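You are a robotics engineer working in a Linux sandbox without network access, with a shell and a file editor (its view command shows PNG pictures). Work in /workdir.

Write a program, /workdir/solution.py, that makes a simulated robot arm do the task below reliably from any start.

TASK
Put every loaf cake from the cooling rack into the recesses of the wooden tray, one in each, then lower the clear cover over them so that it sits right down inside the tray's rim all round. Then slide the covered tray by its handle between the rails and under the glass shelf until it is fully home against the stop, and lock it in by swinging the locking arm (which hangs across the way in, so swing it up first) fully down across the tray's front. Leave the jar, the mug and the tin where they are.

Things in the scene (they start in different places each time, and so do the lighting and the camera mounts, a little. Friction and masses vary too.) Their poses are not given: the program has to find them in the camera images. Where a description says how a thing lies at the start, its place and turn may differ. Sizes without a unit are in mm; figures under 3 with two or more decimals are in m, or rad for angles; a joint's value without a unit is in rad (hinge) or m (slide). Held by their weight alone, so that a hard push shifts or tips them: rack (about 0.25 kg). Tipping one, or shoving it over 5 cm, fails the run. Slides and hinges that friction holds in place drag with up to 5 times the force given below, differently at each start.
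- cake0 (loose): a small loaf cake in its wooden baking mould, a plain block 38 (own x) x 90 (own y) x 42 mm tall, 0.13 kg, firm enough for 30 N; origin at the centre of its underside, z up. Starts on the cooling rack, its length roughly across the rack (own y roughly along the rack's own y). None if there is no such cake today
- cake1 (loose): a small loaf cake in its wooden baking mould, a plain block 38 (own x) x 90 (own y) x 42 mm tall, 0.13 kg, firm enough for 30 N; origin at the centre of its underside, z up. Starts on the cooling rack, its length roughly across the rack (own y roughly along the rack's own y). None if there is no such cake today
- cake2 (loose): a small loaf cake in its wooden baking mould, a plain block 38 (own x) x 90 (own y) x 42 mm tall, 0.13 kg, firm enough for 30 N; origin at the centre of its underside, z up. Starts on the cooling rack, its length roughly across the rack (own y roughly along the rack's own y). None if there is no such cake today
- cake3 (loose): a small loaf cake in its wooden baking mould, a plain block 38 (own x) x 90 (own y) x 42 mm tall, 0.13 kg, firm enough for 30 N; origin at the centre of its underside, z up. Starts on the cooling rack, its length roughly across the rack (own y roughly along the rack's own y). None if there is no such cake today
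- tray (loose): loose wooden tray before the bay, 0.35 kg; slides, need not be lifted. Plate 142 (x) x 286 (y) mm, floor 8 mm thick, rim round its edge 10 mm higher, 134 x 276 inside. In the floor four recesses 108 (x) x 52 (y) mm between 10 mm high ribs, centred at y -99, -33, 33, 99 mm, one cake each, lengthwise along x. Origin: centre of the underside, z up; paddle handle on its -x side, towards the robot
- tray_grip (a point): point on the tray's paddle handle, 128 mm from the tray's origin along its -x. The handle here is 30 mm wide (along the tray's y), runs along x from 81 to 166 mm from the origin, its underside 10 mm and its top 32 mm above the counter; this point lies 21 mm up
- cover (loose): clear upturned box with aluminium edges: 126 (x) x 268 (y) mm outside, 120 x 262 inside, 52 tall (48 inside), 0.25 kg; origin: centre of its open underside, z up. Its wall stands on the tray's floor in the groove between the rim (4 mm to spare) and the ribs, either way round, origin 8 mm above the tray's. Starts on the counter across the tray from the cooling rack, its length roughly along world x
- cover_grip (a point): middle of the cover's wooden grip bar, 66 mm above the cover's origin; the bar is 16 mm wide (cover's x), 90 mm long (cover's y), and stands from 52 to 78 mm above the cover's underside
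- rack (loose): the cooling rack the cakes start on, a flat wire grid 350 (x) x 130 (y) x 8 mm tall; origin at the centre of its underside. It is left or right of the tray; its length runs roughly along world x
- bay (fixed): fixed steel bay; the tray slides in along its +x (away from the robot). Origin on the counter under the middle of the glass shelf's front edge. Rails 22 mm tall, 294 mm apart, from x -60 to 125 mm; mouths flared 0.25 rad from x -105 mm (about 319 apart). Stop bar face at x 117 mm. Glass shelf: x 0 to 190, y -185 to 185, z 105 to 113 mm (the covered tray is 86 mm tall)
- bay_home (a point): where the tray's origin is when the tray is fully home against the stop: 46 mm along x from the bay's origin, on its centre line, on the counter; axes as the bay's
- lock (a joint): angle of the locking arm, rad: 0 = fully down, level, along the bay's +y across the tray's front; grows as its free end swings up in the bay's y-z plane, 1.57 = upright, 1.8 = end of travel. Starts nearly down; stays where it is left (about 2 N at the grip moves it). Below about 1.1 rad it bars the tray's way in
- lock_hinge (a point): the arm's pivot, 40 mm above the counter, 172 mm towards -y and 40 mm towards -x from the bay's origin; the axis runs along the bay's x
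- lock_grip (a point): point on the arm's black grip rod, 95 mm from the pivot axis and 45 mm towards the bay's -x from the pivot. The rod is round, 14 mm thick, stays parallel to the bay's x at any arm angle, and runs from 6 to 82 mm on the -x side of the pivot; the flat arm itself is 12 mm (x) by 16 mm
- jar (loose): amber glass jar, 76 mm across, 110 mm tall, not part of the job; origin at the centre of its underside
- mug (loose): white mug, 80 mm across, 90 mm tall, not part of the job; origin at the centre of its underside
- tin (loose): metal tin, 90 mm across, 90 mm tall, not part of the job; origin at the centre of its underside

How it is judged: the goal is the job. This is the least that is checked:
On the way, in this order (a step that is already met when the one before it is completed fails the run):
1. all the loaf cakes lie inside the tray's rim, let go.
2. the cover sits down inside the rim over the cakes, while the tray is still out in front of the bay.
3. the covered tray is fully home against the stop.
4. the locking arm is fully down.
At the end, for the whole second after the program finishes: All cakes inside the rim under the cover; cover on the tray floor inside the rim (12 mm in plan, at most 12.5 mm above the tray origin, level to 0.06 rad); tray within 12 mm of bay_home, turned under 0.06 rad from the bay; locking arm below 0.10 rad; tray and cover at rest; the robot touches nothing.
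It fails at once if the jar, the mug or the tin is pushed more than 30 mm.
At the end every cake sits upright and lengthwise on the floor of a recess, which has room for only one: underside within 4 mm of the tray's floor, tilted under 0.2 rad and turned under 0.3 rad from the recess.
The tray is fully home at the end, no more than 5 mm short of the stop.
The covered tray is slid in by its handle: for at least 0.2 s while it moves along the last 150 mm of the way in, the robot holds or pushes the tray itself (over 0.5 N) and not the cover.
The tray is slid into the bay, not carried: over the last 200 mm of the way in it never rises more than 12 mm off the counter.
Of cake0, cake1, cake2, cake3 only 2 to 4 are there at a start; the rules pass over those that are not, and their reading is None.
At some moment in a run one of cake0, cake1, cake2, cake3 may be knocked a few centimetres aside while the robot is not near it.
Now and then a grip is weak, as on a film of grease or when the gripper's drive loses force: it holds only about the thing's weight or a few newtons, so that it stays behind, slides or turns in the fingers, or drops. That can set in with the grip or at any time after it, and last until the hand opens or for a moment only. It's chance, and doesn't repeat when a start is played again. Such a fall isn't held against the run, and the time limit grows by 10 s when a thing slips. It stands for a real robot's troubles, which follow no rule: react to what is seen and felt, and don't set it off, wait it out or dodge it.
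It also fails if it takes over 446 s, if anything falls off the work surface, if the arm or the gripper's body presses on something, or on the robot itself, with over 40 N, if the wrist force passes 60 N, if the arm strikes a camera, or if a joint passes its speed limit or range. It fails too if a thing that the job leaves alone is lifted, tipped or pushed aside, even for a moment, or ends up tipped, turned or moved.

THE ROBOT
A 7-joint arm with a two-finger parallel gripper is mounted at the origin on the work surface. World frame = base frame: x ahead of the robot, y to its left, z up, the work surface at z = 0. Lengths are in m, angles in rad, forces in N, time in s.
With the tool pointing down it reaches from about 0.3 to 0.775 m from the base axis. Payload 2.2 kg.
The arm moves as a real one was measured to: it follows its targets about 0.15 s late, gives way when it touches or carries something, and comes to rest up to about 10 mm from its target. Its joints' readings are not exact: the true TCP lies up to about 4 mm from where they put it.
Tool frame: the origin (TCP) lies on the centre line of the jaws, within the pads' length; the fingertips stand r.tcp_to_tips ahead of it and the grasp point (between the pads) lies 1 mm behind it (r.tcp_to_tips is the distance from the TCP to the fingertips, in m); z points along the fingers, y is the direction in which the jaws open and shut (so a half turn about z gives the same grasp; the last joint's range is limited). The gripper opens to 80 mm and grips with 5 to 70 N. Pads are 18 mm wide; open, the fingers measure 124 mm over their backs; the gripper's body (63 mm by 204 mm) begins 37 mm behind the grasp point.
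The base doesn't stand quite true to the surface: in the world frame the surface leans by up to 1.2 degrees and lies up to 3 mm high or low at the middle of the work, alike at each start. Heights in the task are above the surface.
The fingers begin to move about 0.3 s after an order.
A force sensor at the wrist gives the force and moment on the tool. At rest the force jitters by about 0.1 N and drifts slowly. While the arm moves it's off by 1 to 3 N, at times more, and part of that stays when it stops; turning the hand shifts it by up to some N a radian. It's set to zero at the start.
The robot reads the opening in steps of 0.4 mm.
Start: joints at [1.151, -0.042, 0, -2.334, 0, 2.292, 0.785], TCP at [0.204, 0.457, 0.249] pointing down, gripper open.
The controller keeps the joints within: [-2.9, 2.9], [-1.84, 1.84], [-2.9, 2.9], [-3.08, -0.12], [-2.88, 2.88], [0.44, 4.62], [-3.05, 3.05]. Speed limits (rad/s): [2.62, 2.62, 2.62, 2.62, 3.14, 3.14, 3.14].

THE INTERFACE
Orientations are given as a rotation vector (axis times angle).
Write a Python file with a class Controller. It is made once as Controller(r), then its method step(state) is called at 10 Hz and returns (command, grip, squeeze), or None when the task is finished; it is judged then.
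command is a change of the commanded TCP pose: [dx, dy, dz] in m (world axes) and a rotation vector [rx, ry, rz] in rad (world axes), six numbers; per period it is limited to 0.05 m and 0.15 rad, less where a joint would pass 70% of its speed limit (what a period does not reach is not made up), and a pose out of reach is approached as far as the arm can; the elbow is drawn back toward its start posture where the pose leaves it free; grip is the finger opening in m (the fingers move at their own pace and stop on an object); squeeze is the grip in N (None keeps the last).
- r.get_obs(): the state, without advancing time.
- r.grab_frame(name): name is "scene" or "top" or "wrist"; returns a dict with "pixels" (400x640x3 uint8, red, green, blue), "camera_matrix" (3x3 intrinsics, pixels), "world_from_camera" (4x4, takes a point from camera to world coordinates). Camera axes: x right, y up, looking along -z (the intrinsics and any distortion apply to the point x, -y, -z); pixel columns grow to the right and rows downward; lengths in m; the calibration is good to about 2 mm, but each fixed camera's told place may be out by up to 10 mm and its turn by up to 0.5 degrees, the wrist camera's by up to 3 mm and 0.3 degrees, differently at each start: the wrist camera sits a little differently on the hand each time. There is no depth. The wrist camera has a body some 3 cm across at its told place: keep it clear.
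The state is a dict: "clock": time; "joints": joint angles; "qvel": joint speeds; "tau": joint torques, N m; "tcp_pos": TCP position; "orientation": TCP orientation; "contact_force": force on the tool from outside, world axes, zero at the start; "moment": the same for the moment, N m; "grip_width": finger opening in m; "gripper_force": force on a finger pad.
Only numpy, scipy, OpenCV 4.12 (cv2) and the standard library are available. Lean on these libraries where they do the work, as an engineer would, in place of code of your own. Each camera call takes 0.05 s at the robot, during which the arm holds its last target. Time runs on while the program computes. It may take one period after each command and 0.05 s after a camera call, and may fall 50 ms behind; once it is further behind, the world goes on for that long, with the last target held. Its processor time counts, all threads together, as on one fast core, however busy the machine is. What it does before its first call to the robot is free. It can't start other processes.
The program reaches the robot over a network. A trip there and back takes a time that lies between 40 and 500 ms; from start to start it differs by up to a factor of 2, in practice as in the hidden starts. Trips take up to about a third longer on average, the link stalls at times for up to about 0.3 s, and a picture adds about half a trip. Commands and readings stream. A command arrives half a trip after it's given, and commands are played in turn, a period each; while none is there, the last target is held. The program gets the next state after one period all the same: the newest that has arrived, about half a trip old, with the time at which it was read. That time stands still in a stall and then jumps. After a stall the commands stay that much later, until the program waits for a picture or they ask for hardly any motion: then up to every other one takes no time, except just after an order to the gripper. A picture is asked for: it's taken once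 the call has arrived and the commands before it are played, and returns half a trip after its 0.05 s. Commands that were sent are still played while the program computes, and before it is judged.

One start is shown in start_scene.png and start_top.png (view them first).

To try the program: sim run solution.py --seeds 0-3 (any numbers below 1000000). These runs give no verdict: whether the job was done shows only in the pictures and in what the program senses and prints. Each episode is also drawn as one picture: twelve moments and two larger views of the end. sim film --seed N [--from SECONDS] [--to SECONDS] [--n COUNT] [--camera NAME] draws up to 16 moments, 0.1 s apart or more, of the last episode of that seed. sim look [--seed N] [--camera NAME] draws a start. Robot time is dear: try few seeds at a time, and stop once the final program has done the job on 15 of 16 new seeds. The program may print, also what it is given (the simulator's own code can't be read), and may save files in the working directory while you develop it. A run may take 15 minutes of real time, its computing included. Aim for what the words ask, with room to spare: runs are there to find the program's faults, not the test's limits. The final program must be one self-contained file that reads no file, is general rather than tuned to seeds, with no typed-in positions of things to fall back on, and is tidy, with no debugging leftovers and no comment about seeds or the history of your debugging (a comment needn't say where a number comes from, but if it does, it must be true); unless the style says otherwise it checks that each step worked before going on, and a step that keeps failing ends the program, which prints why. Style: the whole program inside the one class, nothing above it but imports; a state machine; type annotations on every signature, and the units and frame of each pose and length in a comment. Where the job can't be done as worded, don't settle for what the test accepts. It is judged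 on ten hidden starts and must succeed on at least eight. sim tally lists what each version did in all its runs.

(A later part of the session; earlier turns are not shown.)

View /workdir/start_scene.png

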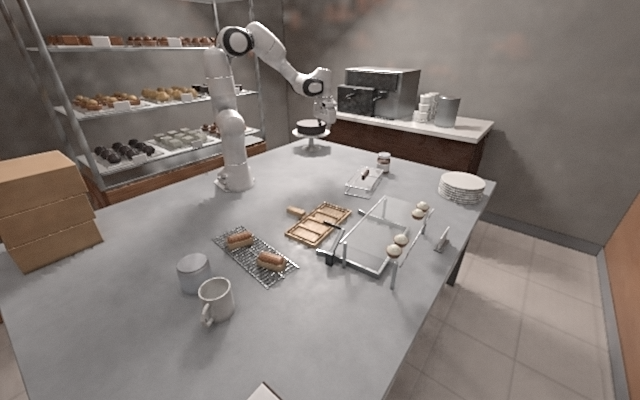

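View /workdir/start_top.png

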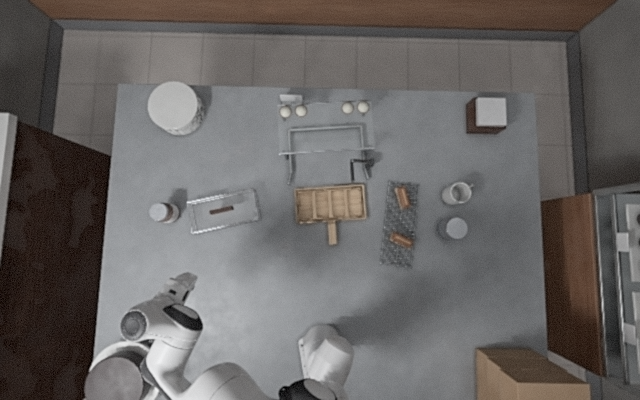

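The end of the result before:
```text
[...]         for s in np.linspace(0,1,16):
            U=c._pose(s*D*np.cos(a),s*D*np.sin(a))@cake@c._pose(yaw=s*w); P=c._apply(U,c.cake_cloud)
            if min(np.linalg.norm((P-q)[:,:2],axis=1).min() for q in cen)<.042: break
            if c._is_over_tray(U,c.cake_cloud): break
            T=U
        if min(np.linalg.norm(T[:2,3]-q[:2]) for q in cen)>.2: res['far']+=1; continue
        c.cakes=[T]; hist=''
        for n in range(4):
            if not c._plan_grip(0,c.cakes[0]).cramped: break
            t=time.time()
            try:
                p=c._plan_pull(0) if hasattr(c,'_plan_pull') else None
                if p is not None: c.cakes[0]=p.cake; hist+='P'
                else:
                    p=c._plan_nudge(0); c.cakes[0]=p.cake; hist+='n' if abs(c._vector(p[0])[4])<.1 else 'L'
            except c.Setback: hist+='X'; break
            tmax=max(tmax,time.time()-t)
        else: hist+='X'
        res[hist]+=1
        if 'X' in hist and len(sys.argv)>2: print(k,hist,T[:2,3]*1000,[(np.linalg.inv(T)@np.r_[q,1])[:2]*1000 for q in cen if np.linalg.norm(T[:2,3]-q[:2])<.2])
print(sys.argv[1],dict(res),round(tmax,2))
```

```bash
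cd /workdir && sed -n 283,310p solution.py; echo ......; sed -n 520,880p solution.py
```

```bash
cd /workdir && sed -n 880,1200p solution.py
```

```bash
cd /workdir && sed -n 1200,1500p solution.py
```

```text
            return self.State.NUDGE_CAKE
        yield from self._shift_leaning(pull.start, pull.end, self.PULL_OPENING, pull.end[2, 3] + 0.01)
        self.cakes[self.cake_index] = pull.cake
        return self.State.PICK_CAKE

    def _nudge_cake(self) -> Generator[np.ndarray, None, State]:
        """Pushes a cake, with shut fingers, to where it can be gripped."""
        push = self._plan_nudge(self.cake_index)
        self.opening = 0.0
        yield from self._travel(self._above(push.start, self.TRAVEL_HEIGHT))
        yield from self._move(self._pose(z=0.06) @ push.start, 0.15, self.PITCH_RATE)
        yield from self._settle(0.002, 0.03)
        if (yield from self._move(push.start, 0.04, limit=7.0)):
            raise self.Setback("the hand meets something on its way down")
        self.cakes[self.cake_index] = push.cake
        yield from self._move(push.end, 0.04, limit=7.0)
        yield from self._move(self._pose(*0.15 * (push.start - push.end)[:2, 3], 0.06) @ self._pose(*self.aim), 0.1)
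        yield from self._straighten()
        return self.State.PICK_CAKE

    def _return_cake(self) -> Generator[np.ndarray, None, State]:
        """Lays the held cake, still on its side, where there is most room to turn it."""
        index = self.cake_index
        spot, has_room = self._plan_righting(index)
        parts = [(self._apply(self.on_side, points), cue) for points, cue in self.tumbled_parts]
        try:
            spot = yield from self._carry(spot, parts, self.cake_block, self._obstacles(cake=index), self.CAKE_LIFTS)
            yield from self._set_down(spot @ np.linalg.inv(self.in_hand))
......
    def _carry(self, goal: np.ndarray, parts: Sequence[tuple[np.ndarray, str]], block: np.ndarray, obstacles: np.ndarray,
               heights: Sequence[float]) -> Generator[np.ndarray, None, np.ndarray]:
        """Brings the held thing over the goal pose, by the lowest clear way; returns the goal, turned as chosen."""
        hand_on_thing = np.linalg.inv(self.in_hand)
        start = self._hand() @ self.in_hand
        hand_blocks = self._hand_blocks(self.held_width)
        blocks = np.concatenate([hand_blocks, [self._bounds(self._apply(self.in_hand, block))]])
        towards = (goal - start)[:2, 3]
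        sidesteps = [np.zeros(2)] + [0.1 * np.sign(axis @ towards) * axis for axis in start[:2, :2].T]
        ways = []
        for end, height, sidestep in itertools.product((goal, goal @ self._pose(yaw=np.pi)), heights, sidesteps):
            lifted = self._above(start, max(height, start[2, 3] + 0.012))
            way = [p @ hand_on_thing for p in (lifted, self._pose(*sidestep) @ lifted, self._above(end, lifted[2, 3]))]
            strain = max(self._wrist_turn(way[-1]) - self.MAX_TURN, 0.0)
            if strain < 0.15:
                path = np.array([self._vector(p) for p in way])
                samples = np.vstack([np.linspace(path[0], path[1], 4), np.linspace(path[1], path[2], 14)])
                gaps = [self._clearance(self._pose(*v), blocks, obstacles) for v in samples]
                gaps.append(self._clearance(end @ hand_on_thing, hand_blocks, obstacles))       # once it is lowered
                crowding = sum(max(0.012 - gap, 0.0) for gap in gaps)
                cost = 30 * crowding + height + strain + 0.02 * abs(path[2, 5] - path[0, 5]) + 0.1 * np.linalg.norm(sidestep)
                ways.append((cost, way, end))
        _, way, end = min(ways, key=lambda option: option[0])
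        yield from self._move(way[0], 0.1)
        yield from self._wait(0.2)
        self._fit_in_hand(parts)
        slip = self._vector(self.in_hand @ hand_on_thing)
        if np.abs(slip[:3]).max() > 0.005 or abs(slip[4]) > 0.12:
            raise self.Setback("it slides in the fingers as it is lifted")
        yield from self._follow(way[1:], 0.2, turn_rate=0.9)
        return end

    def _shift_leaning(self, start: np.ndarray, end: np.ndarray, opening: float,
                       height: float) -> Generator[np.ndarray, None, None]:
        """Grips a cake at one leaning hand pose, crosses with the TCP at the height and leaves it at another."""
        standoff = start @ self._pose(z=0.07)
        yield from self._travel(self._above(standoff, self.TRAVEL_HEIGHT))
        yield from self._move(standoff, 0.15, self.PITCH_RATE)
        yield from self._take(start, opening, self.CAKE_GRIP_WIDTH, self.CAKE_SQUEEZE, 0.04)
        yield from self._follow([self._raised(start, height), self._raised(end, height)], 0.08, self.PITCH_RATE)
        yield from self._set_down(end)
        yield from self._release(0.016)
        yield from self._straighten()

    def _straighten(self) -> Generator[np.ndarray, None, None]:
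        """Brings a leaning hand upright on its way up to the travelling height."""
        yield from self._move(self._above(self._pose(*self.aim), self.TRAVEL_HEIGHT), 0.15, self.PITCH_RATE)

    def _set_down(self, goal: np.ndarray) -> Generator[np.ndarray, None, None]:
        """Stands the held thing on a flat place, with the hand at the goal pose."""
        yield from self._move(self._pose(z=0.015) @ goal, 0.1)
        yield from self._settle(0.003, 0.03)
        if (yield from self._lower(goal, 0.005)) > 0.008:
            raise self.Setback("something is in the way under it")

    def _lower(self, goal: np.ndarray, overrun: float) -> Generator[np.ndarray, None, float]:
        """Lowers the hand until its load is borne, at most overrun past the goal; returns its height over the goal."""
        yield from self._move(self._pose(z=-overrun) @ goal, 0.02, limit=5.0)
        yield from self._wait()
        return float(self._hand()[2, 3] - goal[2, 3])

    def _let_go(self, opening: float) -> Generator[np.ndarray, None, None]:
        """Takes the strain off the arm and opens the fingers."""
        self.held_width = self.in_hand = self.approach = None
        self._relax()
        yield from self._wait(0.2)
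        yield from self._set_fingers(opening)

    def _release(self, gap: float) -> Generator[np.ndarray, None, None]:
        """Lets go, opening the fingers by the gap, and lifts them off the thing."""
        yield from self._let_go(min(self.obs["grip_width"] + gap, self.FULL_OPENING))
        yield from self._move(self._pose(z=0.035) @ self._pose(*self.aim), 0.1)

    def _back_off(self) -> Generator[np.ndarray, None, None]:
        """After a setback: sets down what is still carried, lets go and lifts the hand clear, feeling for a snag."""
        carrying = self.in_hand is not None and self._grip_holds()
        self.held_width = None
        yield from self._wait()
        if carrying:
            drop = (self._hand() @ self.in_hand)[2, 3]
            yield from self._lower(self._pose(z=-drop) @ self._hand(), 0.0)
        if self.approach is not None:
            yield from self._let_go(self.approach)
        clear = self._pose(z=max(0.14 - self.aim[2], 0.0)) @ self._pose(*self.aim)
        if (yield from self._move(clear, 0.035, limit=10.0)):
            yield from self._let_go(self.FULL_OPENING)
            yield from self._move(clear, 0.035, limit=20.0)

    # ------------------------------------------------------------------ motion

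    def _hand(self) -> np.ndarray:
        """The hand's pose as last read."""
        tool = np.eye(4)    # world frame
        tool[:3, :3] = Rotation.from_rotvec(self.obs["orientation"]).as_matrix()
        tool[:3, 3] = self.obs["tcp_pos"]
        return np.linalg.inv(self.ground) @ tool @ self.TOOL_FROM_HAND

    def _grip_holds(self) -> bool:
        return self.held_width is None or self.obs["grip_width"] > self.held_width - 0.007

    def _command(self) -> Generator[np.ndarray, None, None]:
        """Spends one period commanding the trimmed aim, or as much of the way there as the controller takes at once."""
        target = self.ground @ self._pose(*(self.aim + self.trim))  # world frame
        turn = Rotation.from_matrix(target[:3, :3] @ self.sent[:3, :3].T).as_rotvec()
        shift = (target - self.sent)[:3, 3]
        size = max(np.linalg.norm(shift) / self.MAX_SHIFT, np.linalg.norm(turn) / self.MAX_TWIST)
        shift, turn = shift / max(size, 1.0), turn / max(size, 1.0)
        self.sent[:3, :3] = Rotation.from_rotvec(turn).as_matrix() @ self.sent[:3, :3]
        self.sent[:3, 3] += shift
        if size > 1e-4:
            self.last_moved = self.obs["clock"]
        yield np.concatenate([shift, turn])
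        if not self._grip_holds():
            raise self.Setback("it slipped out of the fingers")

    def _follow(self, poses: Sequence[np.ndarray], speed: float, turn_rate: float = TURN_RATE,
                limit: float = np.inf) -> Generator[np.ndarray, None, bool]:
        """Moves the hand through the poses; stops and returns True if the force changes by more than the limit."""
        path = np.array([self.aim] + [self._vector(p) for p in poses])
        legs = np.diff(path, axis=0)
        times = np.maximum(np.linalg.norm(legs[:, :3], axis=1) / speed, np.linalg.norm(legs[:, 3:], axis=1) / turn_rate)
        times = np.concatenate([[0.0], np.cumsum(times + 1e-6)])
        ramp = int(np.clip(speed * 20, 1, 7))   # periods spent speeding up, and slowing down
        pace = np.convolve(np.ones(int(times[-1] / self.PERIOD) + 1), np.ones(ramp))
        schedule = np.cumsum(pace) / pace.sum() * times[-1]
        if np.isfinite(limit):      # keep watch until the readings have caught up
            schedule = np.pad(schedule, (0, int(self.lag / self.PERIOD) + 1), mode="edge")
        force = self.obs["contact_force"]
        for time in schedule:
            aim = np.array([np.interp(time, times, column) for column in path.T])
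            if speed > 0.1:     # friction pulls another way after a long move across the counter
                self.trim *= np.exp(-np.linalg.norm((aim - self.aim)[:2]) / 0.06)
            self.aim = aim
            yield from self._command()
            if np.linalg.norm(self.obs["contact_force"] - force) > limit:
                self._relax()
                yield from self._wait()
                return True
        return False

    def _move(self, pose: np.ndarray, speed: float = 0.3, turn_rate: float = TURN_RATE,
              limit: float = np.inf) -> Generator[np.ndarray, None, bool]:
        return (yield from self._follow([pose], speed, turn_rate, limit))

    def _travel(self, pose: np.ndarray) -> Generator[np.ndarray, None, None]:
        """Moves the empty hand to the pose, over the top of everything on the counter."""
        here = self._pose(*self.aim)
        way = [pose]
        if self._distance(here, pose) > 0.03 or abs(self._vector(pose)[5] - self.aim[5]) > 0.3:
            way = [self._above(p, max(p[2, 3], self.TRAVEL_HEIGHT)) for p in (here, pose)] + way
        yield from self._follow(way, 0.3)

    def _wait(self, duration: float | None = None) -> Generator[np.ndarray, None, None]:
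        """Holds the aim for the duration or, without one, until the readings show the arm at rest there."""
        started = self.obs["clock"]
        yield from self._command()
        until = self.last_moved + self.lag if duration is None else started + duration
        patience = 1.5 if duration is None else 0.0
        while self.obs["clock"] < until + (patience if np.abs(self.obs["qvel"]).max() > 0.015 else 0.0):
            yield from self._command()

    def _settle(self, tolerance: float, turn_tolerance: float, tries: int = 5) -> Generator[np.ndarray, None, None]:
        """Trims the command until the hand rests within the tolerances of its aim."""
        yield from self._wait()
        for _ in range(tries):
            error = self.aim - self._vector(self._hand())
            if np.abs(error[:2]).max() < tolerance and abs(error[2]) < 0.003 and np.abs(error[3:]).max() < turn_tolerance:
                return
            self.trim += error
            if np.any(np.abs(self.trim) > self.MAX_TRIM):   # the controller has cut a command short
                self.sent, self.trim = self.ground @ self._hand(), np.zeros(6)
            yield from self._wait()

    def _relax(self) -> None:
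        """Brings the aim back to where the hand is, so that it no longer presses."""
        self.aim = self._vector(self._hand())
        self.trim *= 0.5

    def _set_fingers(self, opening: float) -> Generator[np.ndarray, None, None]:
        """Orders the opening and waits until the fingers have stopped."""
        self.opening = opening
        yield from self._wait(self.lag)
        width = np.inf
        while abs(self.obs["grip_width"] - width) > 0.0005:
            width = self.obs["grip_width"]
            yield from self._wait(0.15)

    # ------------------------------------------------------------------ planning

    def _recess_of(self, cake: np.ndarray) -> float | None:
        """The y (tray frame) of the recess on whose floor the cake sits, if there is one."""
        top = cake @ self._pose(z=self.CAKE_SIZE[2])    # the best measured place on it; resting on a rib lifts it over 3 mm
        x, y, z, roll, pitch, yaw = self._vector(np.linalg.inv(self.tray) @ top)
        recess = min(self.RECESS_Y, key=lambda centre: abs(centre - y))
        seated = (abs(x) < 0.012 and abs(y - recess) < 0.010 and abs(z - self.FLOOR_Z - self.CAKE_SIZE[2]) < 0.0032
                  and abs(roll) < 0.2 and abs(pitch) < 0.09 and abs(np.sin(yaw)) < 0.22)
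        return recess if seated else None

    @staticmethod
    def _is_tumbled(cake: np.ndarray) -> bool:
        return bool(cake[2, 2] < np.cos(np.pi / 4))

    def _base_of(self, cake: np.ndarray) -> np.ndarray:
        """Frame of the face that the cake rests on: origin at its centre, z up, x along its length."""
        sides = [cake @ self._pose(yaw=yaw) @ np.linalg.inv(self.on_side) for yaw in (0.0, np.pi)]
        return max([cake] + sides, key=lambda face: face[2, 2])

    def _lowest(self, cake: np.ndarray) -> float:
        """Height of the cake's lowest corner."""
        return float(self._apply(cake, self.cake_block)[:, 2].min())

    def _parts_of(self, cake: np.ndarray) -> list[tuple[np.ndarray, str]]:
        return self.tumbled_parts if self._is_tumbled(cake) else self.cake_parts

    def _choose_recess(self) -> float:
        """The y (tray frame) of a free recess: the far ones first, so that no cake is carried over another."""
        from_counter = np.linalg.inv(self.tray)
        others = [cake for i, cake in enumerate(self.cakes) if i != self.cake_index]
        points = np.vstack([self._apply(from_counter @ cake, self.cake_cloud) for cake in others])
        points = points[np.abs(points[:, 0]) < 0.05]
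        free = [y for y in self.RECESS_Y if not np.any(np.abs(points[:, 1] - y) < 0.03)]
        if not free:
            raise self.Setback("no recess is free")
        cake_y = (from_counter @ self.cakes[self.cake_index])[1, 3]
        more_to_come = any(self._recess_of(cake) is None for cake in others)
        return (max if more_to_come and abs(cake_y) > 0.14 else min)(free, key=lambda y: abs(y - cake_y))

    def _plan_grip(self, index: int, cake: np.ndarray) -> Grip:
        """The grip on the cake, were it at this pose, that keeps best clear of its neighbours."""
        obstacles = self._obstacles(cake=index)
        obstacles = obstacles[np.linalg.norm(obstacles - cake[:3, 3], axis=1) < 0.2]
        base, width = self._base_of(cake), self.CAKE_SIZE[2 if self._is_tumbled(cake) else 1]
        lean = self._vector(base)[3]
        slants = [0.0] + [roll - lean for roll in (0.0, -0.13, 0.13, -0.26, 0.26) if 0.06 < abs(roll - lean) < 0.3]
        grips = []
        shifts = (0.0, -0.012, 0.012, -0.024, -0.036)   # along the hand's x; mostly the way that leaves the cake in sight
        for yaw, shift, slant, gap in itertools.product((0.0, np.pi), shifts, slants, (0.02, 0.01)):
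            pose = base @ self._pose(z=self.CAKE_GRIP_Z, roll=slant) @ self._pose(yaw=yaw) @ self._pose(shift)
            if self._can_turn_to(pose):
                opening = width + gap + 0.02 * abs(slant)
                room = self._clearance(pose, self._hand_blocks(opening), obstacles)
                cost = (300 * max(0.007 - room, 0.0) + 15 * abs(shift) + 3 * abs(slant) + 20 * (0.02 - gap)
                        + 0.03 * abs(self._vector(pose)[5] - self.aim[5]))
                grips.append(self.Grip(pose, opening, room < 0.002, cost))
        return min(grips, key=lambda grip: (grip.cramped, grip.cost))

    def _plan_moves(self, index: int, lengths: Sequence[float]) -> list[tuple[float, float, np.ndarray, float]]:
        """Clear moves along and across the cake: heading (its base's frame), length, its new pose, cost of a grip there."""
        cake, obstacles = self.cakes[index], self._obstacles(cake=index)
        base, block = self._base_of(cake), self._bounds(self.cake_block)[None]
        lift = max(self.RACK_TOP - self._lowest(cake), 0.0)     # it may come to lie on the rack
        least_room = min(self._clearance(self._pose(z=lift) @ cake, block, obstacles), 0.003) - 0.003
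        moves = []
        for heading, length in itertools.product(np.arange(4) * np.pi / 2, lengths):
            way = (self._flat(base) @ self._pose(yaw=heading))[:2, 0]
            halfway, moved = (self._pose(*share * length * way, lift) @ cake for share in (0.5, 1.0))
            if min(self._clearance(pose, block, obstacles) for pose in (halfway, moved)) >= least_room:
                moves.append((heading, length, moved, self._plan_grip(index, moved).cost + 10 * length))
        return moves

    def _plan_pull(self, index: int) -> Shift | None:
        """The short lift by one end that best frees the cake, if the hand has room for any."""
        cake, obstacles = self.cakes[index], self._obstacles(cake=index)
        obstacles = obstacles[np.linalg.norm(obstacles - cake[:3, 3], axis=1) < 0.35]
        moves = self._plan_moves(index, (0.035, 0.07))
        leans = ((0.4, np.pi), (0.7, np.pi), (0.9, np.pi), (0.5, 0.0))      # and yaws: at pi the camera is uppermost
        pulls = []
        for side, slant, (lean, yaw) in itertools.product((0.0, np.pi), (0.0, -0.25, 0.25), leans):
            place = self._base_of(cake) @ self._pose(yaw=side) @ self._pose(0.034, 0.0, 0.030, roll=slant)
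            start = place @ self._pose(pitch=lean) @ self._pose(yaw=yaw)
            if self._room_at([start], self.PULL_OPENING, obstacles) < 0.002:
                continue
            for _, _, moved, cost in moves:
                end = moved @ np.linalg.inv(cake) @ start
                room = self._room_at([start, end], self.PULL_OPENING, obstacles)
                if room > 0.002:
                    pulls.append(self.Shift(start, end, moved, cost + 100 * max(0.012 - room, 0.0) + lean + 3 * abs(slant)))
        return min(pulls, key=lambda pull: pull.cost, default=None)

    def _plan_nudge(self, index: int) -> Shift:
        """The push that best frees the cake. It is short, and rises so as not to bear down and drag the rack along."""
        def from_rack(pose: np.ndarray) -> float:
            return min(self._distance(pose, spot) for spot in self.rack_spots)

        cake, obstacles = self.cakes[index], self._obstacles(cake=index)
        base = self._above(self._base_of(cake), max(self._base_of(cake)[2, 3], self.RACK_TOP))
        # Yaw from the push, pitch, and half the shut fingers' size along the push; the hand never leans over the cake.
        stances = [(0.0, pitch, 0.012) for pitch in (0.0, -0.7)] + [(np.pi, 0.0, 0.010)]
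        stances += itertools.product((np.pi / 2, -np.pi / 2), (0.0, -0.7), (0.015,))
        pushes = []
        for heading, length, moved, cost in self._plan_moves(index, (0.02, 0.03)):
            if self._lowest(cake) < self.RACK_TOP / 2 and from_rack(moved) < from_rack(cake) - length / 2:
                continue    # it would run into the rack's edge
            way = base @ self._pose(yaw=heading)    # x along the push
            face = np.abs(self._pose(yaw=heading)[:3, 0]) @ self.CAKE_SIZE / 2
            for (yaw, pitch, fingers), aside in itertools.product(stances, (0.0, -0.01, 0.01)):
                start, end = (way @ self._pose(x - face - fingers, aside, z, 0.0, pitch, yaw)
                              for x, z in ((-0.008, 0.022), (length, 0.033)))
                room = self._room_at([start, end], 0.0, obstacles)
                if room > 0.002:
                    effort = 50 * abs(aside) - pitch + 0.03 * abs(self._vector(start)[5] - self.aim[5])
                    pushes.append(self.Shift(start, end, moved, cost + 100 * max(0.01 - room, 0.0) + effort))
        if not pushes:
            raise self.Setback("it is hemmed in on all sides")
        return min(pushes, key=lambda push: push.cost)

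    def _plan_righting(self, index: int) -> tuple[np.ndarray, bool]:
        """The best pose on the rack at which to turn the cake, and whether the hand has room for that there."""
        obstacles, blocks = self._obstacles(cake=index), self._hand_blocks(self.TURN_OPENING)
        options = []
        for place, side in itertools.product(self.rack_spots, (1, -1)):
            # The hand pitches across the arm's plane, as the wrist then keeps away from its limits.
            spot = self._pose(*place[:3, 3], yaw=np.arctan2(place[1, 3], place[0, 3]) + side * np.pi / 2)
            low, *highs = self._righting_grips(spot)
            first, *lasts = (self._vector(self._raised(grip, self.TURN_HEIGHT)) for grip in (low, *highs))
            swept = [self._pose(*v) for last in lasts for v in np.linspace(first, last, 5)]
            room = min(self._clearance(pose, blocks, obstacles) for pose in [low, *highs, *swept])
            room_to_lay = self._clearance(spot, self._bounds(self.cake_block)[None], obstacles)
            strain = abs(np.linalg.norm(place[:2, 3]) - np.mean(self.REACH)) + (0.08 if side < 0 else 0.0)
            options.append((100 * max(0.025 - room_to_lay, 0.0) + 30 * max(0.01 - room, 0.0) + strain, spot, room > 0.0))
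        return min(options, key=lambda option: option[0])[1:]

    def _righting_grips(self, spot: np.ndarray) -> list[np.ndarray]:
        """Hand poses, pitched by 45 degrees: on the cake lying at the spot, and two ways round on it standing on end."""
        outwards = np.arctan2(spot[1, 3], spot[0, 3])
        highs = [self._pose(*spot[:3, 3], yaw=outwards + yaw) @ self._pose(0.002, 0.0, 0.065, pitch=np.pi / 4)
                 for yaw in (-np.pi / 4, np.pi / 4)]
        return [spot @ self._pose(-0.020, 0.0, 0.022, pitch=-np.pi / 4)] + highs

    def _obstacles(self, cake: int | None = None, cover: bool = True) -> np.ndarray:
        """Points on everything on the counter but the given cake and, if so told, the cover."""
        things = [(self.tray, self.tray_cloud), (self.bay, self.bay_cloud),
                  (self._lock_frame(self.bay, self.lock), self.lock_cloud)]
        things += [(pose, self.cake_cloud) for i, pose in enumerate(self.cakes) if i != cake]
        things += [(self.cover, self.cover_cloud)] * cover
        return np.vstack([self._apply(pose, cloud) for pose, cloud in things] + self.bystanders)

    def _hand_blocks(self, opening: float) -> np.ndarray:
        """Lower and upper corners (hand frame) of boxes round the fingers, the body, the wrist and the camera."""
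        y, tips, camera = opening / 2, self.robot.tcp_to_tips, self.mount[:3, 3]
        return np.array([[(-0.010, y, -tips), (0.010, y + 0.015, 0.012)],
                         [(-0.011, y, 0.012), (0.011, y + 0.022, 0.038)],
                         [(-0.010, -y - 0.015, -tips), (0.010, -y, 0.012)],
                         [(-0.011, -y - 0.022, 0.012), (0.011, -y, 0.038)],
                         [(-0.032, -0.102, 0.038), (0.032, 0.102, 0.13)],
                         [(-0.06, -0.06, 0.11), (0.06, 0.06, 0.25)],
                         [camera - 0.024, camera + 0.024]])

    def _clearance(self, hand: np.ndarray, blocks: np.ndarray, points: np.ndarray) -> float:
        """Least gap between the points and boxes that move with the hand; negative for an overlap."""
        local = self._apply(np.linalg.inv(hand), points).T.astype(np.float32)
        low, high = blocks.astype(np.float32).transpose(1, 0, 2)[..., None]
        return float(np.maximum(low - local, local - high).max(axis=1).min(initial=np.inf))

    def _room_at(self, hands: Sequence[np.ndarray], opening: float, obstacles: np.ndarray) -> float:
        """Least gap round the hand at any of the poses; minus infinity if the arm cannot take one of them."""
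        wrists = np.array([(hand @ self._pose(z=0.21))[:2, 3] for hand in hands])
        if np.linalg.norm(wrists, axis=1).max() > self.REACH[1] or not all(map(self._can_turn_to, hands)):
            return -np.inf
        return min(self._clearance(hand, self._hand_blocks(opening), obstacles) for hand in hands)
```

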